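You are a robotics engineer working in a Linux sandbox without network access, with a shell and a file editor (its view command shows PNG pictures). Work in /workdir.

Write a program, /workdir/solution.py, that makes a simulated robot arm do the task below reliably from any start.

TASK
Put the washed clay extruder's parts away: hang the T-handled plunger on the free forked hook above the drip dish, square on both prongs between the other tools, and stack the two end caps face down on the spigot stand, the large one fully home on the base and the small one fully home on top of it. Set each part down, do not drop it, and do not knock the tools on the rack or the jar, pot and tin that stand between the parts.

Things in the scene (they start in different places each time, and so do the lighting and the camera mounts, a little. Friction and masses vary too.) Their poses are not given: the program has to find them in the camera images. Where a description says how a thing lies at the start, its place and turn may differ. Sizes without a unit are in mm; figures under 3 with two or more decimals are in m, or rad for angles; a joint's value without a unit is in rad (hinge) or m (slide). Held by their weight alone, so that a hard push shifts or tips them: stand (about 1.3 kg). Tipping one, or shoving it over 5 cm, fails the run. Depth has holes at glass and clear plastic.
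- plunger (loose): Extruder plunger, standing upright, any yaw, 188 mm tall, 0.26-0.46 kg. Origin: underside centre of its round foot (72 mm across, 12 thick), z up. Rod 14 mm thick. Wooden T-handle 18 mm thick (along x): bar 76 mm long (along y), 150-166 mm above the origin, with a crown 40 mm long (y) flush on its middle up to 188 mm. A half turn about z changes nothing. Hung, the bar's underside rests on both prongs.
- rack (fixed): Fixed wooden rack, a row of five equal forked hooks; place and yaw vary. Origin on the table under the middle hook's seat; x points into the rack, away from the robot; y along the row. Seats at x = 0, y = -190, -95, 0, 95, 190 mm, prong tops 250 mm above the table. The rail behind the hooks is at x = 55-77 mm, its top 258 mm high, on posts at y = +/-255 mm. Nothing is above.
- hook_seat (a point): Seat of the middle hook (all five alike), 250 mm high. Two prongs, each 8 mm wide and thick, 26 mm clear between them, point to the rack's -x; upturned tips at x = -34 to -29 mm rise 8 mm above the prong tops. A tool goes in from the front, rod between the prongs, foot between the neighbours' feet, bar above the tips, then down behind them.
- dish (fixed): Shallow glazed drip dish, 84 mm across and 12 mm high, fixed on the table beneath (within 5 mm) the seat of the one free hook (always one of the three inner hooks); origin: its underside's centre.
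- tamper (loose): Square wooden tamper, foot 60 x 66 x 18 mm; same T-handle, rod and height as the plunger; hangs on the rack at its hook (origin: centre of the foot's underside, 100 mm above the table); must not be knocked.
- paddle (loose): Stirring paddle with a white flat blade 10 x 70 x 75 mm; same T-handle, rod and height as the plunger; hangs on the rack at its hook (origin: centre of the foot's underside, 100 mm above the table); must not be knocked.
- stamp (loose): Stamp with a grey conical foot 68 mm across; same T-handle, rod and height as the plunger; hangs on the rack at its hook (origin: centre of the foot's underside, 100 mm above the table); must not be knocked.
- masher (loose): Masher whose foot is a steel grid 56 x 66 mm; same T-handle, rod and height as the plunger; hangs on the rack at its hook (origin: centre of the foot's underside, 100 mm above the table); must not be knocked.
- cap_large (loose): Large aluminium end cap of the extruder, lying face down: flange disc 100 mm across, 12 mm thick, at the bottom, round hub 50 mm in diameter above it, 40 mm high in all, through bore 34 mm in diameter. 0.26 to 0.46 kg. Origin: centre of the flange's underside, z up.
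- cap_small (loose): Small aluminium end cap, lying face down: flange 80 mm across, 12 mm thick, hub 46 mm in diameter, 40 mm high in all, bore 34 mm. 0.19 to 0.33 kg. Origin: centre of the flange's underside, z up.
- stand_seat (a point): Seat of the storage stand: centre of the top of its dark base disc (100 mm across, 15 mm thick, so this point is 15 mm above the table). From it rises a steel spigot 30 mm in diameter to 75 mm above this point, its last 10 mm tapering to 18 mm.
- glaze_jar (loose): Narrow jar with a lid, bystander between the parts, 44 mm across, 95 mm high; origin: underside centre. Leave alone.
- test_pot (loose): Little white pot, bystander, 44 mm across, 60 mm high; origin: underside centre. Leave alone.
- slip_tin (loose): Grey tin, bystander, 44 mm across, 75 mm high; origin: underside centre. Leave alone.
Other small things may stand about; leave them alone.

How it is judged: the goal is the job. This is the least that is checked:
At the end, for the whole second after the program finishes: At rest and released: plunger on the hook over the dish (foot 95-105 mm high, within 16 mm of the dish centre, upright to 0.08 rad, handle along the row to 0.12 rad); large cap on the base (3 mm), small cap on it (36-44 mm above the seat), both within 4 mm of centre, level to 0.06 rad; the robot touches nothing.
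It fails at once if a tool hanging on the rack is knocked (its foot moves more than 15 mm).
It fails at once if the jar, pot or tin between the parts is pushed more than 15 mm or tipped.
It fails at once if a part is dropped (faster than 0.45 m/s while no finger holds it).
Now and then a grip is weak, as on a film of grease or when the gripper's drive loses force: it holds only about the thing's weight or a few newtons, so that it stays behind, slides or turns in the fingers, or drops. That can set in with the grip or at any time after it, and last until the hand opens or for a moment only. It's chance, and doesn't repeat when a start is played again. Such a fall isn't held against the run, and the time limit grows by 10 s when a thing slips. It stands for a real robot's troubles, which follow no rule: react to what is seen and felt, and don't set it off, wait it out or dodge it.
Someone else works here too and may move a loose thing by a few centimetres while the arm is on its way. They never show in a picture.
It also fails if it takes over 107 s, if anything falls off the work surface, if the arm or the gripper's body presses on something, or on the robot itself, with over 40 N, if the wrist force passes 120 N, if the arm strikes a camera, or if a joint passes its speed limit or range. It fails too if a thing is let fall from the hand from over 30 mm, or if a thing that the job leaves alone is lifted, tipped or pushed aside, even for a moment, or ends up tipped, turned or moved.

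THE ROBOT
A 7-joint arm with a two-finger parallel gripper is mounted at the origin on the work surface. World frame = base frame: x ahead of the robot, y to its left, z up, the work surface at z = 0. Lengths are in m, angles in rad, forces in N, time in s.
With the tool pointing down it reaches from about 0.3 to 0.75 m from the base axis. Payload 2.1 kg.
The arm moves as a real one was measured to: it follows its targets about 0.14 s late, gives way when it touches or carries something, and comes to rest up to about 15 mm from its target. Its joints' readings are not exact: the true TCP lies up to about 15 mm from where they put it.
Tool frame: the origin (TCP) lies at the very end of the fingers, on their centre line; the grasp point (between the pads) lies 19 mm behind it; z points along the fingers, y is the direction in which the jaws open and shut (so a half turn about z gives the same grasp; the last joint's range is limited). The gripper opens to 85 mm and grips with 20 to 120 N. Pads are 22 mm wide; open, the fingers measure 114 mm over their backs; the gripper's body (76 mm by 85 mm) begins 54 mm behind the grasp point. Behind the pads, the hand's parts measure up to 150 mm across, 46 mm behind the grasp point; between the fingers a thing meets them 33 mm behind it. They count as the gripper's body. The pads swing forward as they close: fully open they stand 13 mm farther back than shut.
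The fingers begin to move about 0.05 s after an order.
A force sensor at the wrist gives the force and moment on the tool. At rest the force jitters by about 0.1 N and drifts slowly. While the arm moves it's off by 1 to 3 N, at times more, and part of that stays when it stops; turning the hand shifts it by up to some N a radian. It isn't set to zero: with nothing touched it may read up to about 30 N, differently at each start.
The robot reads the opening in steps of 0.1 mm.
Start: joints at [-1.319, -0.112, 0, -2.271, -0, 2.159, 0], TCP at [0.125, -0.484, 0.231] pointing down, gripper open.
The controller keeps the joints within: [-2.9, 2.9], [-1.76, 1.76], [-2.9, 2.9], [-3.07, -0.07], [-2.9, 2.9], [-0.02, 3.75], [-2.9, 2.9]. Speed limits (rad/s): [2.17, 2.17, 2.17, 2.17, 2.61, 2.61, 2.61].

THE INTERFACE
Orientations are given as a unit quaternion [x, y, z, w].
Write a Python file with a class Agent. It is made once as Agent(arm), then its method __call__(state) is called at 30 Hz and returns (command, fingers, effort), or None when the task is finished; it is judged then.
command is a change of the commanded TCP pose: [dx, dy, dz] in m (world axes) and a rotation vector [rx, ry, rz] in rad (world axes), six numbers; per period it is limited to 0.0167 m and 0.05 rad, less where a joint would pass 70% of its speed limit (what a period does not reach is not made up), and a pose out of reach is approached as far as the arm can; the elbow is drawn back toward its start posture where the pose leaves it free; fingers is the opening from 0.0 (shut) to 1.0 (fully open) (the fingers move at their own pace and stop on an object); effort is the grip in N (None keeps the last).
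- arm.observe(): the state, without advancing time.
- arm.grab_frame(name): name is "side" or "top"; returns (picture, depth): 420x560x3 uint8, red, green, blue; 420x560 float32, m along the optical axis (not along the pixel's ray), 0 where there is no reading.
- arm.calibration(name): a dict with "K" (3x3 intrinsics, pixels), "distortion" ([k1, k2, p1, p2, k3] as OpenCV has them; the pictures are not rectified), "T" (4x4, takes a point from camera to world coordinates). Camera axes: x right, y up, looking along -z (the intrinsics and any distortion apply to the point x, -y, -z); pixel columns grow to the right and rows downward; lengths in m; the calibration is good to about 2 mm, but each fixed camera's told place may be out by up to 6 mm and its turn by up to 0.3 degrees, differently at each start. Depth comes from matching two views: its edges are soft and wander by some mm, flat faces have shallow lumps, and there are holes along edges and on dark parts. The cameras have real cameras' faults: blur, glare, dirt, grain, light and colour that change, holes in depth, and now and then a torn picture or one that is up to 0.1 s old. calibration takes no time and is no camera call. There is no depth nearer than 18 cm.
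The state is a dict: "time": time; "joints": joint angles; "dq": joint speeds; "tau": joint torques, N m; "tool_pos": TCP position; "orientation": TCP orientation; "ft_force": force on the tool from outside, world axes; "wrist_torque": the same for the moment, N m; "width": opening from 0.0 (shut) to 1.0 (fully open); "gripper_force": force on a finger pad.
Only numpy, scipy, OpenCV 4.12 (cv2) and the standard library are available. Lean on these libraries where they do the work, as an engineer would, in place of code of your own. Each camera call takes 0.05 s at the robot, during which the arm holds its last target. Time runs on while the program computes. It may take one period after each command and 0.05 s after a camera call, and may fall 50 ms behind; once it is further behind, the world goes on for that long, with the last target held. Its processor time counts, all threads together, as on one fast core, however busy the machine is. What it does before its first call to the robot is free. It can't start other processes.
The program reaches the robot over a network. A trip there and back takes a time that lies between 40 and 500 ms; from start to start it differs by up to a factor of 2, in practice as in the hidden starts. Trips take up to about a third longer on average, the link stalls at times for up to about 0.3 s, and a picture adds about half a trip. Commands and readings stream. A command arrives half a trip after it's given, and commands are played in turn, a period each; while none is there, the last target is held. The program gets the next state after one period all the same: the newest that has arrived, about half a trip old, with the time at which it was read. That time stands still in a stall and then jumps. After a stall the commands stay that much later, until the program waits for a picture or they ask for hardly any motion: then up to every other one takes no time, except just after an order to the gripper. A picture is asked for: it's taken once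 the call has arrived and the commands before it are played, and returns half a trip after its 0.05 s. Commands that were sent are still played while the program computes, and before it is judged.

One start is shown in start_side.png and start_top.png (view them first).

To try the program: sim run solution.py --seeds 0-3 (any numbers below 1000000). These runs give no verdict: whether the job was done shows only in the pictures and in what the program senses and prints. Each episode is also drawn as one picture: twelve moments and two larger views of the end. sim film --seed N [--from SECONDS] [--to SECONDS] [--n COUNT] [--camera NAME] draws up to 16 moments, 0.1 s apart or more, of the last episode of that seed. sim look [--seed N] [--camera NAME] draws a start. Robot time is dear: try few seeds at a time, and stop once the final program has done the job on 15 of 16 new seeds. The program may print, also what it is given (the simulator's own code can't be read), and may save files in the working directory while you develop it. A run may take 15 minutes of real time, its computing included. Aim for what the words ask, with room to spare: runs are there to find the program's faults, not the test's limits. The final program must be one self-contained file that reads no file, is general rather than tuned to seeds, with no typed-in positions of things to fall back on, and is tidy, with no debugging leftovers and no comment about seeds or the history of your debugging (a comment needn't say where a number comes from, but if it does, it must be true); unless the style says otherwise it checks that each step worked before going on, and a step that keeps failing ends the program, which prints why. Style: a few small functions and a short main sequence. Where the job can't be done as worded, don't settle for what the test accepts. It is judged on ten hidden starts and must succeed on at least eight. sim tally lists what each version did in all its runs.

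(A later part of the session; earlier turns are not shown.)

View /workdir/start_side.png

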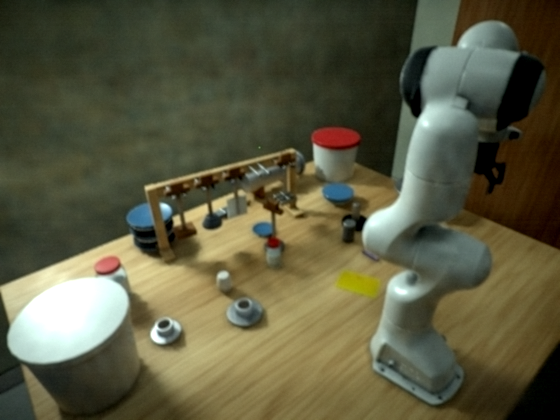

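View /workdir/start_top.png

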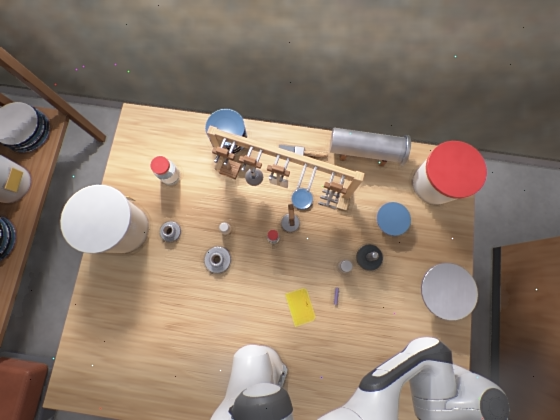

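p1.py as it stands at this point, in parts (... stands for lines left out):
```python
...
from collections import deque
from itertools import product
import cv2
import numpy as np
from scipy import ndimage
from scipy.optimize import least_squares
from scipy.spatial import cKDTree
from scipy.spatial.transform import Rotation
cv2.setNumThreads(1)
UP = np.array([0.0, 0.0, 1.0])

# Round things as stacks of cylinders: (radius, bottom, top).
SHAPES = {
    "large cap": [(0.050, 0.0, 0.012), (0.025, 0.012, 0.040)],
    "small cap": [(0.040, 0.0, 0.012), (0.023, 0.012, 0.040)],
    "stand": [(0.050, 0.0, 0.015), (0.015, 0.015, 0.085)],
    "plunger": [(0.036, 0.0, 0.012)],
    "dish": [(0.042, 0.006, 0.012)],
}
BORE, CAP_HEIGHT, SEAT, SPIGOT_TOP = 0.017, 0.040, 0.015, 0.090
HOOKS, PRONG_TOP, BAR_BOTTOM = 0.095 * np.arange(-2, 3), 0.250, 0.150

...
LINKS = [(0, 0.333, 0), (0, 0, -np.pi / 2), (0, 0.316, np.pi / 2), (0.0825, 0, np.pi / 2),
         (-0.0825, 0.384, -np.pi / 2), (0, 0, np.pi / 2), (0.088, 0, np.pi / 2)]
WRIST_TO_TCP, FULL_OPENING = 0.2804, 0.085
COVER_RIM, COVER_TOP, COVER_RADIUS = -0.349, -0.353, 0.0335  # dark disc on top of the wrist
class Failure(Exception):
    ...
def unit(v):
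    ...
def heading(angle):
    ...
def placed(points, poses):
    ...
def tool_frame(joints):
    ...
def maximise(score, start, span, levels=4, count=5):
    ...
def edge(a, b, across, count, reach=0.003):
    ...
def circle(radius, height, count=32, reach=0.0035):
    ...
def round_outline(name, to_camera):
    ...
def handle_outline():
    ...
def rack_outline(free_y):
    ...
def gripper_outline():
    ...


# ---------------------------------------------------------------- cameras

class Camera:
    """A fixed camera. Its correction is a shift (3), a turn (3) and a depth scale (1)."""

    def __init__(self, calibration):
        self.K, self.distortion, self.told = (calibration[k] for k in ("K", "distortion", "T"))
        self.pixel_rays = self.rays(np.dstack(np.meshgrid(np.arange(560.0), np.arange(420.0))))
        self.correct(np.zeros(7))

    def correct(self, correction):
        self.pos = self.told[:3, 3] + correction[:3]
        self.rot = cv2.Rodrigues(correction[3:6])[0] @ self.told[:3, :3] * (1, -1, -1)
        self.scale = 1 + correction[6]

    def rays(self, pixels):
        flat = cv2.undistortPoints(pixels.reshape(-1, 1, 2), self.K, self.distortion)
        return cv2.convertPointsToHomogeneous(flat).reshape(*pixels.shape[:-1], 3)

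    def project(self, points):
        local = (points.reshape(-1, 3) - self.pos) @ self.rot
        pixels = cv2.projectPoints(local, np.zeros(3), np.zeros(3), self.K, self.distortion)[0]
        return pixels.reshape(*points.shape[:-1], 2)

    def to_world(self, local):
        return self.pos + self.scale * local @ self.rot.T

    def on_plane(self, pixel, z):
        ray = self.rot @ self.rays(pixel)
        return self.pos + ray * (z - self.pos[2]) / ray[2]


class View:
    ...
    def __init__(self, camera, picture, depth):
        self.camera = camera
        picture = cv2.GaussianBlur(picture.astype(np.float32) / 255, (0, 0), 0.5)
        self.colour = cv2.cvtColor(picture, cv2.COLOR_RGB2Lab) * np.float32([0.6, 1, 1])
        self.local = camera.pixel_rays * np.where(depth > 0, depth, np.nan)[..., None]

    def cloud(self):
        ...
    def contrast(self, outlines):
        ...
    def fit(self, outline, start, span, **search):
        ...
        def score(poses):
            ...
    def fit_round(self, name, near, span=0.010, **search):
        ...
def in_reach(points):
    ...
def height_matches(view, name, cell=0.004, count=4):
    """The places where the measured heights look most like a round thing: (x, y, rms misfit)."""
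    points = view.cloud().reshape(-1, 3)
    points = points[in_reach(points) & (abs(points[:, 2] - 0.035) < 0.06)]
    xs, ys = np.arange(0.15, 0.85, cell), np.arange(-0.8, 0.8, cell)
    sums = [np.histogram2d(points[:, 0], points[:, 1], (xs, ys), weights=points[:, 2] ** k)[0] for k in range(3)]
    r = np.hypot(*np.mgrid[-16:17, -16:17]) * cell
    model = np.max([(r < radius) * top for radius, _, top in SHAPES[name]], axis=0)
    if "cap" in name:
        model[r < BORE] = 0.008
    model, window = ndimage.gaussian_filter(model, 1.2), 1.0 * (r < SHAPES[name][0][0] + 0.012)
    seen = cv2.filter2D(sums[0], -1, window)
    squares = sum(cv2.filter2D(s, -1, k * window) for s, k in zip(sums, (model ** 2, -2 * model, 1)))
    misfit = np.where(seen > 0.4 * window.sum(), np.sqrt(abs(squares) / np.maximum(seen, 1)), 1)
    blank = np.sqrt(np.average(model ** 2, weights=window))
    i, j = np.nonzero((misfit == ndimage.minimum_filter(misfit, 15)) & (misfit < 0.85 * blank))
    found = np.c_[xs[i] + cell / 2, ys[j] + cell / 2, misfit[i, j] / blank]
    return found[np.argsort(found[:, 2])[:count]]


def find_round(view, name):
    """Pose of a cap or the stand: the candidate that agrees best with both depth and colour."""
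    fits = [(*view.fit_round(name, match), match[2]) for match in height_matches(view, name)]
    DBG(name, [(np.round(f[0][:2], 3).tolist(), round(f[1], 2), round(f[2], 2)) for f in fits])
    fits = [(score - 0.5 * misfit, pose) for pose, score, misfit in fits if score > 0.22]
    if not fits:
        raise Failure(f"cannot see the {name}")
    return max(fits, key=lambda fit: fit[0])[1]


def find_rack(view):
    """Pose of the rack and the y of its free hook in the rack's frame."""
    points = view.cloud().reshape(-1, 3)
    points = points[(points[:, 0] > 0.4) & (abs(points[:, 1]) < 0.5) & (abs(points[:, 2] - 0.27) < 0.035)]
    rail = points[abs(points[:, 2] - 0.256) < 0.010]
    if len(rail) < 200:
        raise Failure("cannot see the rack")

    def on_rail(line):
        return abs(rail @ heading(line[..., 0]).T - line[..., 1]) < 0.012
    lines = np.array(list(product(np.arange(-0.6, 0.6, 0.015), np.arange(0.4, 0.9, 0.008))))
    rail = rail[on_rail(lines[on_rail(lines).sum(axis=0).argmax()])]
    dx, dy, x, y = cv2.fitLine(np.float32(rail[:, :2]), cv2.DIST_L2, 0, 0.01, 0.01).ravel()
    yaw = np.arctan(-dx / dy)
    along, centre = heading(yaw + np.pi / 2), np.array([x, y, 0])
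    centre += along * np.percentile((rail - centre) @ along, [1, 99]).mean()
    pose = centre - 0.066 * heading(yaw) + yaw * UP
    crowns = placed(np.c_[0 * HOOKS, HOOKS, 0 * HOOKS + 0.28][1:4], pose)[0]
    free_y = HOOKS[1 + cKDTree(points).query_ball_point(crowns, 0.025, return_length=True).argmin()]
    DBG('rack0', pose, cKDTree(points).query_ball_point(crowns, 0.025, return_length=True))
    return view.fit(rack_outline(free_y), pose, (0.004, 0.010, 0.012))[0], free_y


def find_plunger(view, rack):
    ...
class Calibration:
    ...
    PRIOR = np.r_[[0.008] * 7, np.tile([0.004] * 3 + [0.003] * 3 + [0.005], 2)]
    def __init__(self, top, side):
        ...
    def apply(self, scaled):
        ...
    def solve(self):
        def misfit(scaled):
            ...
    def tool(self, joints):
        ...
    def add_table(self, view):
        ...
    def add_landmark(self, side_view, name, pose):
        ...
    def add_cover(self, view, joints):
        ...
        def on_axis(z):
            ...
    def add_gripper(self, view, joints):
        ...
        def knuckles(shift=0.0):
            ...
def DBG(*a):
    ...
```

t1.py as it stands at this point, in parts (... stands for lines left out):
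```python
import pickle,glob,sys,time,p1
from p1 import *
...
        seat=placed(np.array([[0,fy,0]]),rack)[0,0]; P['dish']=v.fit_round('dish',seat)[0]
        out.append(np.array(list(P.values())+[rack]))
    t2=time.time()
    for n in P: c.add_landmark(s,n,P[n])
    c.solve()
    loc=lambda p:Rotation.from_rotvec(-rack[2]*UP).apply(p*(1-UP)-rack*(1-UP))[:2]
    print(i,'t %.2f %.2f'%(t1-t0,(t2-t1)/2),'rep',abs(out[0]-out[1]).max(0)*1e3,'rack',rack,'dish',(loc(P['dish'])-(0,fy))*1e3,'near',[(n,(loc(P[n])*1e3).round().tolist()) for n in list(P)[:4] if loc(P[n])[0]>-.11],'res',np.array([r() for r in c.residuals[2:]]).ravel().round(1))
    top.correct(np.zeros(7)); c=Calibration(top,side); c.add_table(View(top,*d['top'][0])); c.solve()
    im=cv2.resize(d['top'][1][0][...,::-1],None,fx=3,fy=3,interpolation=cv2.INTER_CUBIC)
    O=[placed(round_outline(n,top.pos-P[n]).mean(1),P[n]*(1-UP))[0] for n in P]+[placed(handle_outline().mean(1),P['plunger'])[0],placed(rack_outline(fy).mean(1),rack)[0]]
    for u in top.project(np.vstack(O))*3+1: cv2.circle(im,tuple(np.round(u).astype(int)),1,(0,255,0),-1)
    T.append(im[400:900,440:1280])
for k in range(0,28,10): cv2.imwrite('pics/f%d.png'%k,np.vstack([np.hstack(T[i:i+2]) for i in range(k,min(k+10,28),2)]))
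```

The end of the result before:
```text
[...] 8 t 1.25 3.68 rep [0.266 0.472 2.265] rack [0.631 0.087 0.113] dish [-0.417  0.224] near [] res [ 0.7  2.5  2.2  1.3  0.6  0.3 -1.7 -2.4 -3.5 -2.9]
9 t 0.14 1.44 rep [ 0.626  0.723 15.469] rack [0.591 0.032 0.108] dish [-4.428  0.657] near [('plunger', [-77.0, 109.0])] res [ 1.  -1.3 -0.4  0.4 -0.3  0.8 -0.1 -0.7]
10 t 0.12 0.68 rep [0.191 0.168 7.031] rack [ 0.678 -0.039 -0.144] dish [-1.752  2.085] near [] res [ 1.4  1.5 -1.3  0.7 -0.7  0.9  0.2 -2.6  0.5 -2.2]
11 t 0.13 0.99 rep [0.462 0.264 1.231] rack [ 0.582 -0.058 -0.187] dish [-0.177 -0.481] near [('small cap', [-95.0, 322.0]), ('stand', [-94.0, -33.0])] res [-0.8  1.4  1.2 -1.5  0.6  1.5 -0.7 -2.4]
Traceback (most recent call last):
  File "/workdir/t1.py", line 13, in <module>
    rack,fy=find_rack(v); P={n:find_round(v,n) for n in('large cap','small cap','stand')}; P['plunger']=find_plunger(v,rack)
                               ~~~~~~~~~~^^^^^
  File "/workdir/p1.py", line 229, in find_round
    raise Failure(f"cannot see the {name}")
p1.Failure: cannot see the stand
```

```bash
cd /workdir; python3 - <<'E'
s=open('p1.py').read()
a=s.index('    def __init__(self, calibration):'); b=s.index('    def correct(')
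s=s[:a]+'''    def __init__(self, calibration):
        self.K, self.distortion, self.told = (calibration[k] for k in ("K", "distortion", "T"))
        pixels = np.float32(np.dstack(np.meshgrid(range(560), range(420)))).reshape(-1, 1, 2)
        rays = cv2.convertPointsToHomogeneous(cv2.undistortPoints(pixels, self.K, self.distortion))
        self.rays = rays.reshape(420, 560, 3)
        self.maps = cv2.initUndistortRectifyMap(self.K, self.distortion, None, self.K, (560, 420), cv2.CV_32FC1)
        self.correct(np.zeros(7))

'''+s[b:]
a=s.index('    def rays(self'); b=s.index('    def to_world')
s=s[:a]+'''    def project(self, points):
        """Where world points lie in the undistorted picture."""
        matrix = np.vstack([self.K @ self.rot.T @ np.c_[np.eye(3), -self.pos]])
        return cv2.perspectiveTransform(points.reshape(-1, 1, 3), matrix).reshape(*points.shape[:-1], 2)

'''.replace('np.vstack([self.K @ self.rot.T @ np.c_[np.eye(3), -self.pos]])','self.K @ self.rot.T @ np.c_[np.eye(3), -self.pos]')+s[b:]
s=s.replace('self.rot @ self.rays(pixel)','self.rot @ np.linalg.solve(self.K, (*pixel, 1))').replace('camera.pixel_rays * np.where(depth > 0, depth, np.nan)','camera.rays * np.where(depth > 0, depth, np.float32("nan"))')
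s=s.replace('''        picture = cv2.GaussianBlur(picture.astype(np.float32) / 255, (0, 0), 0.5)
''','''        picture = cv2.remap(np.float32(picture) / 255, *camera.maps, cv2.INTER_CUBIC)
        picture = cv2.GaussianBlur(picture, (0, 0), 0.5)
''')
s=s.replace('''        return abs(rail @ heading(line[..., 0]).T - line[..., 1]) < 0.012
''','''        return abs(rail @ heading(line[0]) - line[1]) < 0.012
''').replace('''    lines = np.array(list(product(np.arange(-0.6, 0.6, 0.015), np.arange(0.4, 0.9, 0.008))))
    rail = rail[on_rail(lines[on_rail(lines).sum(axis=0).argmax()])]
''','''    lines = product(np.arange(-0.6, 0.6, 0.02), np.arange(0.4, 0.9, 0.008))
    rail = rail[on_rail(max(lines, key=lambda line: on_rail(line).sum()))]
''')
s=s.replace("seen > 0.4 * window.sum()","seen > 0.3 * window.sum()")
open('p1.py','w').write(s)
s=open('t1.py').read()
s=s.replace("d['top'][1][0][...,::-1],None","cv2.remap(d['top'][1][0][...,::-1],*top.maps,cv2.INTER_CUBIC),None").replace("    d=pickle","    if len(sys.argv)>1 and sys.argv[1]!='all' and str(i) not in sys.argv: continue\n    d=pickle")
open('t1.py','w').write(s)
E
OMP_NUM_THREADS=1 python3 t1.py 1 11 12 2>&1 | sed 's/np.float[36][24]//g'
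```

```text
rack0 [ 0.66  -0.028 -0.199] [ 0 63 84]
large cap [([0.558, 0.13], (0.41), (0.39)), ([0.202, -0.122], (0.23), (0.59)), ([0.174, 0.389], (0.1), (0.61)), ([0.194, 0.154], (0.19), (0.62))]
small cap [([0.593, -0.006], (0.53), (0.49)), ([0.216, -0.13], (0.24), (0.6)), ([0.18, 0.413], (0.09), (0.63)), ([0.193, 0.473], (0.08), (0.63))]
stand [([0.194, 0.154], (0.2), (0.39)), ([0.175, 0.377], (0.1), (0.41)), ([0.172, 0.445], (0.09), (0.41)), ([0.207, -0.122], (0.28), (0.42))]
plunger 248 [0.397 0.522 0.176] [0.415 0.543 0.   ] [0.414 0.54  1.556] 0.14376554 0.12835446
plunger 63 [0.464 0.302 0.171] [0.462 0.304 0.   ] [0.463 0.306 0.536] 0.35260352 0.3133682
rack0 [ 0.66 -0.03 -0.2 ] [ 0 64 75]
large cap [([0.558, 0.13], (0.41), (0.34)), ([0.201, -0.123], (0.24), (0.57)), ([0.463, 0.364], (0.14), (0.65)), ([0.162, 0.488], (0.09), (0.66))]
small cap [([0.593, -0.006], (0.53), (0.43)), ([0.216, -0.13], (0.24), (0.58)), ([0.243, -0.041], (0.17), (0.65)), ([0.19, 0.476], (0.08), (0.68))]
stand [([0.219, -0.115], (0.41), (0.39)), ([0.194, 0.154], (0.2), (0.41)), ([0.186, 0.249], (0.1), (0.42)), ([0.46, 0.382], (0.11), (0.42))]
plunger 206 [0.401 0.519 0.174] [0.413 0.54  0.   ] [0.41  0.537 1.394] 0.13863748 0.14518139
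plunger 71 [0.462 0.304 0.172] [0.462 0.305 0.   ] [0.462 0.306 0.528] 0.3531172 0.3143737
lm large cap [-6.852 -0.211] 0.41965565
lm small cap [-2.227 -3.414] 0.40932485
lm stand [17.5   16.562] 0.39480278
lm plunger [-0.211 -2.5  ] 0.570124
lm dish [-12.     -0.141] 0.54666364
1 t 0.30 0.40 rep [12.58   7.664  8.437] rack [ 0.666 -0.027 -0.196] dish [0.186 1.769] near [('small cap', [-76.0, 6.0])] res [-0.7 -2.5 -1.3  1.4 21.7  3.   1.1 -0.3 -3.8 -2.3]
rack0 [ 0.58  -0.057 -0.179] [58 57  0]
large cap [([0.393, -0.355], (0.53), (0.35)), ([0.54, 0.27], (0.36), (0.44)), ([0.8, -0.054], (0.2), (0.55)), ([0.257, 0.028], (0.11), (0.57))]
small cap [([0.549, 0.276], (0.51), (0.42)), ([0.176, -0.444], (0.06), (0.56)), ([0.795, -0.043], (0.21), (0.58)), ([0.396, -0.344], (0.38), (0.58))]
stand [([0.484, -0.074], (0.6), (0.26)), ([0.806, -0.027], (0.2), (0.32)), ([0.257, 0.028], (0.12), (0.38)), ([0.306, 0.694], (0.11), (0.38))]
plunger 257 [0.387 0.52  0.176] [0.408 0.541 0.   ] [ 0.411  0.54  -1.099] 0.20315824 0.08581438
plunger 62 [0.43  0.209 0.168] [0.429 0.206 0.   ] [ 0.429  0.205 -1.112] 0.46321094 0.38492915
rack0 [ 0.58  -0.057 -0.183] [55 73  0]
large cap [([0.393, -0.355], (0.47), (0.36)), ([0.803, -0.023], (0.2), (0.53)), ([0.541, 0.27], (0.35), (0.54)), ([0.819, -0.093], (0.21), (0.57))]
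small cap [([0.549, 0.276], (0.52), (0.39)), ([0.799, -0.02], (0.24), (0.55)), ([0.808, -0.085], (0.25), (0.57)), ([0.213, -0.139], (0.2), (0.59))]
stand [([0.484, -0.073], (0.61), (0.29)), ([0.803, -0.031], (0.21), (0.31)), ([0.184, -0.266], (0.07), (0.39)), ([0.256, 0.03], (0.13), (0.42))]
plunger 204 [0.383 0.516 0.175] [0.403 0.536 0.   ] [ 0.403  0.534 -1.211] 0.1696543 0.069702536
plunger 62 [0.43  0.208 0.171] [0.429 0.206 0.   ] [ 0.428  0.205 -1.109] 0.4726696 0.40588382
lm large cap [ 5.164 20.547] 0.20838909
lm small cap [15.227 -4.   ] 0.30739474
lm stand [9.797 4.773] 0.477838
lm plunger [16.563 -1.289] 0.41066137
lm dish [7.789 1.422] 0.4399649
11 t 0.15 0.43 rep [0.491 0.264 3.281] rack [ 0.583 -0.058 -0.186] dish [-0.129 -0.74 ] near [('small cap', [-95.0, 322.0]), ('stand', [-94.0, -33.0])] res [-1.   1.5  1.1 -1.9  0.9  1.5 -0.7 -2.1]
rack0 [ 0.561 -0.056 -0.134] [55 52  0]
large cap [([0.33, 0.387], (0.68), (0.4)), ([0.481, 0.031], (0.35), (0.49)), ([0.233, 0.064], (0.17), (0.64)), ([0.242, -0.04], (0.17), (0.64))]
small cap [([0.467, 0.025], (0.59), (0.42)), ([0.193, 0.583], (0.08), (0.59)), ([0.34, 0.382], (0.45), (0.6)), ([0.169, -0.288], (0.12), (0.62))]
stand [([0.246, 0.07], (0.19), (0.43)), ([0.168, -0.276], (0.11), (0.43)), ([0.18, 0.588], (0.08), (0.43)), ([0.241, -0.01], (0.16), (0.44))]
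Traceback (most recent call last):
  File "/workdir/t1.py", line 14, in <module>
    rack,fy=find_rack(v); P={n:find_round(v,n) for n in('large cap','small cap','stand')}; P['plunger']=find_plunger(v,rack)
                               ~~~~~~~~~~^^^^^
  File "/workdir/p1.py", line 229, in find_round
    raise Failure(f"cannot see the {name}")
p1.Failure: cannot see the stand
```

```bash
cd /workdir; python3 - <<'E'
s=open('p1.py').read()
a=s.index('    seen = cv2.filter2D'); b=s.index('    return found[')
s=s[:a]+'''    expected = cv2.filter2D(sums[0], -1, model ** 2)
    squares = expected + cv2.filter2D(sums[1], -1, -2 * model) + cv2.filter2D(sums[2], -1, window)
    misfit = np.sqrt((squares + 0.1 * np.sum(model ** 2)) / (expected + 0.1 * np.sum(model ** 2)))
    i, j = np.nonzero((misfit == ndimage.minimum_filter(misfit, 15)) & (misfit < 0.92))
    found = np.c_[xs[i] + cell / 2, ys[j] + cell / 2, misfit[i, j]]
'''+s[b:]
s=s.replace("count=4):","count=6):").replace('(0.015, 0.015, 0.085)','(0.015, 0.015, 0.080)')
s=s.replace("view.fit_round(name, match)","view.fit_round(name, match, 0.012, count=7)")
open('p1.py','w').write(s)
s=open('t1.py').read()
s=s.replace("    top.correct(np.zeros(7))","""    ims=cv2.resize(cv2.remap(d['side'][0][0][...,::-1],*side.maps,cv2.INTER_CUBIC),None,fx=3,fy=3,interpolation=cv2.INTER_CUBIC)
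    O=[placed(round_outline(n,side.pos-P[n]).mean(1),P[n]*(1-UP))[0][::2] for n in P]
    for u in side.project(np.vstack(O))*3+1: cv2.circle(ims,tuple(np.round(u).astype(int)),1,(0,255,0),-1)
    S.append(ims[540:1040,380:1220])
    top.correct(np.zeros(7))""").replace("T=[]","T=[];S=[]").replace("for k in range(0,28,10): ","for nm,T in (('f',T),('s',S)):\n  for k in range(0,len(T),10): ").replace("'pics/f%d.png'%k","'pics/%s%d.png'%(nm,k)").replace("min(k+10,28)","min(k+10,len(T))")
open('t1.py','w').write(s)
E
OMP_NUM_THREADS=1 python3 t1.py all 2>&1 | sed 's/np.float[36][24]//g' > o.txt; grep -E '^[0-9]|Err|Fail' o.txt;  grep -E '^(stand|large|small)' o.txt | cut -c1-150 | awk 'NR%6<4&&NR%6>0'
```

View /workdir/pics/s0.png

```text
0 t 0.50 0.58 rep [0.478 0.352 1.406] rack [ 0.646 -0.024 -0.163] dish [4.543 0.479] near [('plunger', [-108.0, 272.0])] res [ 1.3 -0.3 -0.1  0.4 -1.2 -0.7  1.1  2.4 -0.8 -1.5]
1 t 0.37 0.64 rep [0.381 0.399 8.437] rack [ 0.666 -0.027 -0.196] dish [0.186 1.769] near [('small cap', [-75.0, 6.0]), ('stand', [-43.0, -343.0])] res [ 0.1 -1.6 -0.7  2.3  2.2 -0.9  0.6  1.4 -2.7 -1.5]
2 t 0.32 0.48 rep [0.213 0.347 4.219] rack [ 0.646 -0.106  0.031] dish [-3.132 -0.166] near [] res [ 0.8 -0.2 -0.  -0.3 -0.   2.9 -0.9 -2.5]
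3 t 0.45 0.46 rep [0.103 0.419 3.476] rack [ 0.589  0.032 -0.008] dish [0.677 3.131] near [('large cap', [-49.0, -395.0]), ('stand', [-82.0, -121.0])] res [-1.8  2.7 -0.4  1.1  0.8 -1.7 -0.2  0.1  1.3 -1.3]
4 t 0.59 0.78 rep [0.108 0.166 2.304] rack [ 0.672  0.001 -0.174] dish [4.187 1.003] near [] res [-0.6  0.3  1.4  2.1 -0.3 -0.4 -0.3 -4.9]
5 t 0.51 0.53 rep [0.111 0.325 4.219] rack [ 0.549  0.018 -0.087] dish [-4.06   2.499] near [('small cap', [33.0, -412.0]), ('stand', [-28.0, 358.0]), ('plunger', [-73.0, 130.0])] res [-2.1  1.2  7.9 -2.2  1.1 -1.2 -1.9  2.4]
6 t 0.29 0.51 rep [0.633 0.349 3.476] rack [ 0.653 -0.015 -0.046] dish [-4.138 -3.581] near [] res [ 1.7  0.9  0.2 -1.5 -0.2 -0.2 -1.6  0.4]
7 t 0.37 0.55 rep [0.139 0.317 0.813] rack [ 0.613  0.134 -0.104] dish [-0.364 -0.745] near [('plunger', [-70.0, -152.0])] res [ 1.7  2.1  1.5 -0.1  0.6  1.3 -2.4 -2.5 -3.1 -1.5]
8 t 0.44 0.51 rep [0.211 0.211 1.14 ] rack [0.631 0.087 0.114] dish [-0.095  0.719] near [] res [ 0.5  2.8  2.5  1.3  0.8  0.1 -1.7 -2.4 -4.1 -2.7]
9 t 0.77 0.51 rep [ 0.571  0.984 11.055] rack [0.591 0.032 0.108] dish [-4.486  0.93 ] near [('plunger', [-77.0, 110.0])] res [ 1.1 -1.4 -0.2  0.4 -0.7  0.8  0.1 -0.7]
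10 t 0.37 0.48 rep [0.211 0.328 0.379] rack [ 0.678 -0.039 -0.144] dish [-1.792  2.345] near [] res [ 1.3  1.2 -0.8  0.9 -0.6  0.9  0.1 -2.5  0.2 -2.2]
11 t 0.33 0.52 rep [0.491 0.211 3.281] rack [ 0.583 -0.058 -0.186] dish [-0.129 -0.74 ] near [('small cap', [-95.0, 322.0]), ('stand', [-94.0, -33.0])] res [-0.9  1.4  1.1 -1.9  0.8  1.5 -0.8 -2.1]
12 t 0.46 0.50 rep [0.183 6.68  4.219] rack [ 0.565 -0.058 -0.133] dish [-1.03   3.725] near [('small cap', [-109.0, 69.0])] res [ 1.3 -1.4  0.8  0.8 -4.   1.7  0.3 -1.5]
13 t 0.37 0.49 rep [ 1.002  0.307 30.743] rack [ 0.677  0.045 -0.094] dish [2.72 2.58] near [] res [ 3.8  0.1 -0.7  1.4 -0.6 -0.1 -0.7  0.4  0.1 -7.8]
14 t 0.36 0.50 rep [0.352 0.348 8.438] rack [0.633 0.058 0.146] dish [-1.159  0.171] near [('plunger', [-98.0, 277.0])] res [ 0.1 -0.4 -2.7  1.4 -0.2 -0.3  1.3  1.5  0.7 -9.1]
15 t 0.41 0.40 rep [0.155 0.211 4.219] rack [ 0.662  0.039 -0.18 ] dish [-0.559  3.075] near [] res [ 0.6  0.3 -0.2  3.2 -0.9 -0.6  0.4 -3.9]
16 t 0.33 0.39 rep [0.251 0.562 7.031] rack [ 0.549  0.062 -0.063] dish [-2.134 -0.134] near [('large cap', [11.0, -362.0]), ('small cap', [-91.0, -274.0]), ('plunger', [-90.0, -55.0])] res [ 0.7  0.1  1.2  1.4  0.7 -1.3 -0.6  1.8 -2.9 -1.1]
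17 t 0.12 0.31 rep [0.422 0.141 0.614] rack [ 0.665 -0.035 -0.052] dish [-0.702 -0.037] near [] res [ 1.   3.5 -0.5  2.   0.2 -7.6 -0.8 -1.4]
18 t 0.14 0.43 rep [0.062 0.638 0.189] rack [ 0.646 -0.016 -0.168] dish [-1.805 -0.573] near [] res [-1.1  4.4  1.5 -0.7  1.7  0.4 -2.8 -6.8]
19 t 0.15 0.33 rep [0.169 0.179 3.023] rack [ 0.647 -0.06  -0.172] dish [-0.745  2.755] near [('small cap', [-75.0, 0.0])] res [-0.1  0.7  0.4 -0.6 -0.   1.   1.4  0.6 -2.8 -1.8]
20 t 0.11 0.33 rep [0.077 0.2   2.07 ] rack [0.614 0.059 0.011] dish [ 1.395 -0.983] near [('stand', [-92.0, -15.0]), ('plunger', [-27.0, -432.0])] res [ 0.2  2.9  1.1  1.4 -0.2 -3.2 -0.1 -0.7 -1.1 -0.9]
21 t 0.12 0.33 rep [ 0.422  0.175 11.914] rack [ 0.673  0.015 -0.167] dish [-1.243  0.325] near [('plunger', [-61.0, -294.0])] res [ 0.6 -2.8 -0.5  2.4  1.2 -1.1 -2.3  2.4  0.2 -1. ]
22 t 0.12 0.34 rep [0.3   0.391 3.476] rack [ 0.599 -0.087  0.057] dish [-0.01  -0.175] near [('small cap', [-32.0, 482.0]), ('stand', [-69.0, -209.0]), ('plunger', [-60.0, 264.0])] res [-0.  -0.8  0.5  3.   1.8  0.1 -0.5 -1.2 -1.5 -0.4]
23 t 0.13 0.32 rep [0.392 0.375 5.599] rack [ 0.662  0.012 -0.16 ] dish [-0.826 -0.401] near [('large cap', [-76.0, -416.0]), ('plunger', [-107.0, -122.0])] res [ 1.2  3.   0.  -0.2  1.5  3.  -1.3 -3.9 -1.4 -2.8]
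24 t 0.12 0.32 rep [0.246 0.206 1.575] rack [ 0.587 -0.118  0.001] dish [-1.171  0.705] near [('large cap', [-74.0, 130.0]), ('stand', [-47.0, 436.0])] res [ 1.1  1.9  0.1  3.4  0.3 -1.2 -1.9 -0.3 -0.  -2.1]
25 t 0.10 0.33 rep [0.426 0.211 8.437] rack [ 0.626 -0.096 -0.05 ] dish [0.631 1.469] near [] res [-0.6  3.2 -1.4 -1.9  0.6  2.1  1.6 -4.9]
26 t 0.11 0.30 rep [0.318 0.186 0.557] rack [0.587 0.06  0.08 ] dish [ 0.607 -1.224] near [] res [ 0.5  1.4  0.3  0.5 -0.1 -1.2  1.8  3.1 -4.  -6.2]
27 t 0.23 0.35 rep [0.211 0.422 4.219] rack [ 0.658 -0.084 -0.067] dish [ 1.575 -2.038] near [('small cap', [-98.0, 398.0])] res [-1.5 -0.9  2.2  3.5 -1.3 -0.6  0.6 -0.4  0.3 -0.3]
large cap [([0.461, -0.364], (0.55), (0.41)), ([0.451, -0.202], (0.32), (0.54)), ([0.684, 0.063], (0.36), (0.82)), ([0.599, 0.256], (0.29), (0.83)), (
small cap [([0.453, -0.204], (0.53), (0.53)), ([0.457, -0.351], (0.4), (0.6)), ([0.792, 0.023], (0.35), (0.82)), ([0.231, 0.174], (0.27), (0.82)), ([0
stand [([0.445, 0.075], (0.57), (0.43)), ([0.485, 0.168], (0.26), (0.65)), ([0.461, -0.364], (0.53), (0.66)), ([0.589, 0.278], (0.26), (0.67)), ([0.65
large cap [([0.558, 0.13], (0.41), (0.46)), ([0.584, -0.007], (0.29), (0.76)), ([0.219, 0.182], (0.21), (0.77)), ([0.615, -0.1], (0.25), (0.88)), ([0.
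small cap [([0.593, -0.006], (0.53), (0.56)), ([0.549, 0.124], (0.27), (0.68)), ([0.239, 0.165], (0.26), (0.72)), ([0.637, -0.123], (0.37), (0.81)), (
stand [([0.557, -0.355], (0.6), (0.48)), ([0.409, 0.209], (0.2), (0.54)), ([0.458, 0.32], (0.25), (0.67)), ([0.507, -0.271], (0.22), (0.68)), ([0.666,
large cap [([0.347, 0.329], (0.57), (0.44)), ([0.416, -0.341], (0.3), (0.51)), ([0.403, 0.21], (0.27), (0.85)), ([0.633, -0.012], (0.37), (0.86)), ([0
small cap [([0.424, -0.345], (0.49), (0.54)), ([0.357, 0.326], (0.41), (0.66)), ([0.172, -0.714], (0.23), (0.82)), ([0.177, -0.412], (0.11), (0.82)), 
stand [([0.514, -0.155], (0.59), (0.42)), ([0.537, 0.022], (0.15), (0.56)), ([0.468, 0.216], (0.19), (0.61)), ([0.413, -0.341], (0.28), (0.69)), ([0.3
large cap [([0.536, -0.363], (0.63), (0.45)), ([0.471, 0.171], (0.33), (0.57)), ([0.246, 0.169], (0.25), (0.77)), ([0.244, 0.094], (0.16), (0.83)), ([
small cap [([0.464, 0.158], (0.6), (0.46)), ([0.538, -0.345], (0.44), (0.63)), ([0.242, 0.159], (0.31), (0.73)), ([0.239, 0.09], (0.14), (0.8)), ([0.1
stand [([0.506, -0.088], (0.6), (0.46)), ([0.416, 0.231], (0.21), (0.54)), ([0.413, -0.157], (0.18), (0.61)), ([0.49, 0.424], (0.32), (0.63)), ([0.535
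large cap [([0.469, 0.156], (0.57), (0.45)), ([0.428, 0.303], (0.32), (0.54)), ([0.215, 0.165], (0.19), (0.81)), ([0.744, -0.028], (0.3), (0.88)), ([0
small cap [([0.437, 0.307], (0.55), (0.51)), ([0.459, 0.153], (0.35), (0.58)), ([0.244, 0.157], (0.3), (0.77)), ([0.781, -0.05], (0.35), (0.83)), ([0.
stand [([0.349, -0.305], (0.55), (0.42)), ([0.364, 0.173], (0.2), (0.54)), ([0.505, -0.011], (0.21), (0.6)), ([0.514, -0.11], (0.29), (0.65)), ([0.424
large cap [([0.415, -0.142], (0.56), (0.41)), ([0.541, -0.389], (0.41), (0.59)), ([0.804, -0.082], (0.23), (0.71)), ([0.48, 0.168], (0.3), (0.84)), ([
small cap [([0.546, -0.396], (0.58), (0.49)), ([0.414, -0.132], (0.38), (0.62)), ([0.816, -0.068], (0.24), (0.66)), ([0.29, 0.265], (0.08), (0.83)), (
stand [([0.552, 0.377], (0.58), (0.44)), ([0.453, 0.228], (0.16), (0.53)), ([0.415, -0.142], (0.54), (0.68)), ([0.425, -0.041], (0.24), (0.68)), ([0.5
large cap [([0.375, -0.28], (0.55), (0.43)), ([0.436, 0.075], (0.39), (0.57)), ([0.214, 0.167], (0.25), (0.84)), ([0.759, 0.163], (0.37), (0.88)), ([0
small cap [([0.443, 0.081], (0.6), (0.49)), ([0.383, -0.273], (0.37), (0.56)), ([0.768, 0.167], (0.43), (0.81)), ([0.239, 0.16], (0.3), (0.81)), ([0.1
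stand [([0.537, 0.003], (0.58), (0.41)), ([0.438, -0.009], (0.25), (0.57)), ([0.444, -0.209], (0.21), (0.64)), ([0.411, 0.351], (0.33), (0.68)), ([0.3
large cap [([0.425, 0.369], (0.53), (0.45)), ([0.492, 0.212], (0.34), (0.49)), ([0.219, 0.167], (0.21), (0.85)), ([0.634, 0.055], (0.35), (0.86)), ([0
small cap [([0.482, 0.202], (0.53), (0.49)), ([0.427, 0.357], (0.37), (0.57)), ([0.531, -0.011], (0.41), (0.81)), ([0.226, 0.164], (0.26), (0.82)), ([
stand [([0.387, -0.282], (0.62), (0.41)), ([0.445, 0.015], (0.21), (0.57)), ([0.387, -0.187], (0.22), (0.65)), ([0.425, 0.369], (0.52), (0.67)), ([0.4
large cap [([0.405, -0.135], (0.56), (0.43)), ([0.406, 0.409], (0.33), (0.59)), ([0.239, 0.153], (0.2), (0.68)), ([0.621, 0.089], (0.34), (0.85)), ([0
small cap [([0.414, 0.415], (0.52), (0.48)), ([0.243, 0.157], (0.25), (0.65)), ([0.404, -0.125], (0.33), (0.68)), ([0.593, 0.087], (0.25), (0.79)), ([
stand [([0.512, -0.365], (0.6), (0.42)), ([0.433, 0.014], (0.16), (0.56)), ([0.405, -0.137], (0.53), (0.68)), ([0.396, 0.165], (0.15), (0.7)), ([0.522
large cap [([0.456, -0.219], (0.6), (0.45)), ([0.377, 0.328], (0.38), (0.52)), ([0.654, 0.261], (0.39), (0.77)), ([0.236, 0.168], (0.29), (0.82)), ([0
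small cap [([0.374, 0.336], (0.58), (0.46)), ([0.449, -0.211], (0.41), (0.64)), ([0.662, 0.272], (0.43), (0.76)), ([0.669, 0.229], (0.42), (0.78)), ([
stand [([0.388, -0.404], (0.67), (0.44)), ([0.458, -0.077], (0.27), (0.56)), ([0.453, 0.214], (0.29), (0.62)), ([0.367, 0.325], (0.36), (0.7)), ([0.45
large cap [([0.442, 0.27], (0.62), (0.45)), ([0.47, 0.057], (0.34), (0.63)), ([0.228, 0.157], (0.21), (0.76)), ([0.584, 0.135], (0.12), (0.88)), ([0.6
small cap [([0.472, 0.057], (0.59), (0.55)), ([0.433, 0.264], (0.43), (0.64)), ([0.24, 0.157], (0.28), (0.71)), ([0.663, -0.131], (0.54), (0.85)), ([0
stand [([0.397, -0.291], (0.59), (0.44)), ([0.476, -0.24], (0.17), (0.55)), ([0.487, 0.185], (0.24), (0.67)), ([0.419, -0.054], (0.18), (0.68)), ([0.4
large cap [([0.393, -0.355], (0.53), (0.43)), ([0.541, 0.27], (0.36), (0.5)), ([0.77, 0.014], (0.29), (0.66)), ([0.629, -0.279], (0.38), (0.82)), ([0.
small cap [([0.549, 0.276], (0.51), (0.49)), ([0.39, -0.343], (0.38), (0.62)), ([0.762, 0.028], (0.33), (0.66)), ([0.795, -0.043], (0.21), (0.69)), ([
stand [([0.484, -0.073], (0.6), (0.38)), ([0.505, 0.177], (0.23), (0.58)), ([0.401, -0.209], (0.21), (0.65)), ([0.449, 0.204], (0.29), (0.65)), ([0.53
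large cap [([0.33, 0.387], (0.68), (0.46)), ([0.481, 0.031], (0.35), (0.54)), ([0.536, 0.447], (0.12), (0.84)), ([0.78, 0.207], (0.26), (0.85)), ([0.2
small cap [([0.467, 0.025], (0.59), (0.49)), ([0.33, 0.378], (0.46), (0.62)), ([0.769, 0.207], (0.27), (0.78)), ([0.334, 0.367], (0.37), (0.81)), ([0.
stand [([0.499, 0.202], (0.16), (0.59)), ([0.409, -0.04], (0.18), (0.62)), ([0.324, -0.411], (0.37), (0.63)), ([0.331, 0.387], (0.66), (0.69)), ([0.47
large cap [([0.518, -0.026], (0.57), (0.51)), ([0.548, 0.185], (0.32), (0.56)), ([0.244, 0.152], (0.25), (0.8)), ([0.684, -0.048], (0.38), (0.85)), ([
small cap [([0.543, 0.192], (0.52), (0.53)), ([0.249, 0.16], (0.3), (0.75)), ([0.547, -0.016], (0.33), (0.78)), ([0.507, -0.023], (0.37), (0.78)), ([0
stand [([0.44, -0.344], (0.58), (0.47)), ([0.493, 0.266], (0.24), (0.59)), ([0.441, 0.038], (0.25), (0.63)), ([0.415, 0.224], (0.32), (0.65)), ([0.516
large cap [([0.467, -0.34], (0.59), (0.5)), ([0.475, 0.197], (0.34), (0.51)), ([0.241, 0.178], (0.21), (0.74)), ([0.722, 0.276], (0.4), (0.86)), ([0.1
small cap [([0.481, 0.204], (0.56), (0.45)), ([0.457, -0.33], (0.43), (0.7)), ([0.229, 0.168], (0.27), (0.72)), ([0.707, 0.259], (0.42), (0.81)), ([0.
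stand [([0.472, -0.198], (0.59), (0.44)), ([0.325, 0.278], (0.13), (0.53)), ([0.431, -0.009], (0.2), (0.62)), ([0.467, -0.339], (0.56), (0.68)), ([0.6
large cap [([0.563, 0.396], (0.54), (0.47)), ([0.423, -0.069], (0.37), (0.51)), ([0.229, 0.157], (0.23), (0.79)), ([0.66, -0.052], (0.34), (0.83)), ([
small cap [([0.43, -0.073], (0.61), (0.46)), ([0.555, 0.395], (0.39), (0.74)), ([0.233, 0.166], (0.28), (0.74)), ([0.177, 0.648], (0.09), (0.79)), ([0
stand [([0.477, 0.201], (0.53), (0.41)), ([0.435, 0.017], (0.19), (0.57)), ([0.661, -0.207], (0.3), (0.64)), ([0.565, 0.405], (0.4), (0.66)), ([0.362,
large cap [([0.537, -0.3], (0.68), (0.46)), ([0.435, -0.199], (0.42), (0.59)), ([0.796, -0.126], (0.26), (0.84)), ([0.183, -0.497], (0.2), (0.85)), ([
small cap [([0.441, -0.205], (0.61), (0.5)), ([0.526, -0.292], (0.45), (0.69)), ([0.805, -0.108], (0.27), (0.76)), ([0.221, -0.468], (0.17), (0.79)), 
stand [([0.363, 0.245], (0.57), (0.42)), ([0.458, 0.255], (0.25), (0.58)), ([0.337, -0.183], (0.23), (0.63)), ([0.537, -0.3], (0.66), (0.65)), ([0.438
large cap [([0.468, -0.406], (0.53), (0.48)), ([0.442, 0.364], (0.38), (0.49)), ([0.24, 0.17], (0.2), (0.81)), ([0.76, -0.198], (0.34), (0.81)), ([0.2
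small cap [([0.45, 0.371], (0.6), (0.44)), ([0.474, -0.399], (0.4), (0.52)), ([0.219, 0.179], (0.26), (0.79)), ([0.275, -0.024], (0.13), (0.8)), ([0.7
stand [([0.423, -0.142], (0.59), (0.39)), ([0.418, 0.197], (0.23), (0.6)), ([0.459, -0.01], (0.17), (0.61)), ([0.468, -0.406], (0.5), (0.72)), ([0.441
large cap [([0.487, -0.007], (0.64), (0.45)), ([0.443, 0.203], (0.38), (0.56)), ([0.64, -0.113], (0.36), (0.8)), ([0.446, -0.291], (0.32), (0.8)), ([0
small cap [([0.484, 0.005], (0.4), (0.53)), ([0.45, 0.207], (0.64), (0.58)), ([0.629, -0.109], (0.54), (0.76)), ([0.232, 0.165], (0.32), (0.78)), ([0.
stand [([0.526, 0.405], (0.66), (0.45)), ([0.401, -0.055], (0.23), (0.56)), ([0.446, -0.198], (0.3), (0.6)), ([0.487, -0.007], (0.63), (0.69)), ([0.44
large cap [([0.512, 0.15], (0.57), (0.5)), ([0.565, -0.051], (0.33), (0.76)), ([0.218, 0.183], (0.21), (0.82)), ([0.608, 0.308], (0.17), (0.85)), ([0.
small cap [([0.573, -0.047], (0.57), (0.53)), ([0.503, 0.145], (0.38), (0.57)), ([0.253, 0.158], (0.27), (0.8)), ([0.597, 0.307], (0.2), (0.81)), ([0.
stand [([0.437, -0.327], (0.54), (0.44)), ([0.537, 0.287], (0.28), (0.57)), ([0.442, -0.181], (0.16), (0.59)), ([0.441, 0.218], (0.25), (0.6)), ([0.51
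large cap [([0.436, -0.075], (0.61), (0.43)), ([0.407, 0.314], (0.33), (0.56)), ([0.224, 0.172], (0.19), (0.74)), ([0.197, -0.545], (0.16), (0.77)), (
small cap [([0.41, 0.324], (0.55), (0.47)), ([0.425, -0.076], (0.38), (0.57)), ([0.229, 0.163], (0.23), (0.69)), ([0.2, -0.571], (0.17), (0.74)), ([0.
stand [([0.523, 0.043], (0.59), (0.43)), ([0.403, -0.169], (0.24), (0.59)), ([0.597, -0.391], (0.39), (0.6)), ([0.436, -0.075], (0.59), (0.7)), ([0.41
large cap [([0.578, 0.197], (0.57), (0.43)), ([0.547, 0.441], (0.35), (0.48)), ([0.254, 0.169], (0.22), (0.78)), ([0.753, -0.141], (0.35), (0.86)), ([
small cap [([0.552, 0.429], (0.55), (0.55)), ([0.568, 0.193], (0.41), (0.59)), ([0.232, 0.174], (0.25), (0.75)), ([0.726, -0.37], (0.14), (0.86)), ([0
stand [([0.524, -0.086], (0.56), (0.4)), ([0.415, 0.051], (0.19), (0.57)), ([0.575, -0.276], (0.34), (0.63)), ([0.491, 0.242], (0.25), (0.65)), ([0.57
large cap [([0.419, -0.031], (0.46), (0.44)), ([0.532, 0.381], (0.36), (0.56)), ([0.789, -0.017], (0.3), (0.72)), ([0.766, 0.075], (0.25), (0.81)), ([
small cap [([0.54, 0.392], (0.52), (0.56)), ([0.409, -0.037], (0.29), (0.65)), ([0.799, -0.02], (0.31), (0.68)), ([0.778, -0.025], (0.3), (0.7)), ([0.
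stand [([0.448, -0.177], (0.13), (0.55)), ([0.522, 0.19], (0.35), (0.59)), ([0.474, 0.24], (0.27), (0.62)), ([0.542, -0.3], (0.56), (0.64)), ([0.532, 
large cap [([0.52, -0.387], (0.61), (0.46)), ([0.51, 0.087], (0.36), (0.57)), ([0.238, 0.143], (0.22), (0.83)), ([0.758, -0.185], (0.3), (0.89)), ([0.
small cap [([0.519, 0.092], (0.6), (0.47)), ([0.51, -0.379], (0.41), (0.63)), ([0.235, 0.15], (0.26), (0.81)), ([0.755, -0.091], (0.36), (0.86)), ([0.
stand [([0.506, 0.433], (0.57), (0.47)), ([0.468, -0.185], (0.15), (0.55)), ([0.381, -0.059], (0.2), (0.59)), ([0.52, -0.387], (0.59), (0.68)), ([0.68
large cap [([0.513, 0.012], (0.59), (0.42)), ([0.38, 0.189], (0.36), (0.6)), ([0.755, -0.105], (0.3), (0.73)), ([0.812, -0.116], (0.25), (0.75)), ([0.
small cap [([0.381, 0.188], (0.6), (0.56)), ([0.503, 0.012], (0.38), (0.65)), ([0.798, -0.041], (0.3), (0.68)), ([0.747, -0.12], (0.3), (0.7)), ([0.80
stand [([0.539, 0.318], (0.59), (0.44)), ([0.471, 0.185], (0.24), (0.57)), ([0.329, 0.061], (0.17), (0.64)), ([0.392, -0.246], (0.23), (0.7)), ([0.411
large cap [([0.457, 0.009], (0.56), (0.48)), ([0.356, -0.402], (0.38), (0.49)), ([0.639, 0.013], (0.37), (0.77)), ([0.317, 0.711], (0.16), (0.77)), ([
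small cap [([0.361, -0.411], (0.55), (0.44)), ([0.446, 0.007], (0.36), (0.71)), ([0.312, 0.707], (0.17), (0.73)), ([0.24, 0.156], (0.37), (0.75)), ([0
stand [([0.415, -0.156], (0.57), (0.4)), ([0.506, 0.232], (0.19), (0.59)), ([0.495, -0.232], (0.27), (0.67)), ([0.457, 0.009], (0.53), (0.7)), ([0.356
large cap [([0.411, -0.112], (0.56), (0.44)), ([0.435, 0.122], (0.35), (0.51)), ([0.802, -0.05], (0.25), (0.75)), ([0.775, -0.048], (0.32), (0.77)), (
small cap [([0.439, 0.129], (0.58), (0.49)), ([0.803, -0.048], (0.29), (0.63)), ([0.399, -0.11], (0.34), (0.65)), ([0.279, -0.264], (0.22), (0.85)), (
stand [([0.359, 0.277], (0.52), (0.41)), ([0.449, 0.245], (0.22), (0.61)), ([0.408, -0.237], (0.19), (0.64)), ([0.411, -0.112], (0.54), (0.71)), ([0.4
large cap [([0.459, -0.069], (0.55), (0.43)), ([0.579, 0.315], (0.36), (0.61)), ([0.659, 0.006], (0.37), (0.85)), ([0.781, -0.165], (0.36), (0.85)), (
small cap [([0.587, 0.319], (0.57), (0.48)), ([0.45, -0.065], (0.36), (0.66)), ([0.774, -0.159], (0.4), (0.77)), ([0.667, 0.008], (0.53), (0.79)), ([0
stand [([0.471, 0.24], (0.6), (0.43)), ([0.468, -0.169], (0.2), (0.52)), ([0.573, 0.103], (0.23), (0.61)), ([0.459, -0.069], (0.54), (0.66)), ([0.73,
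```

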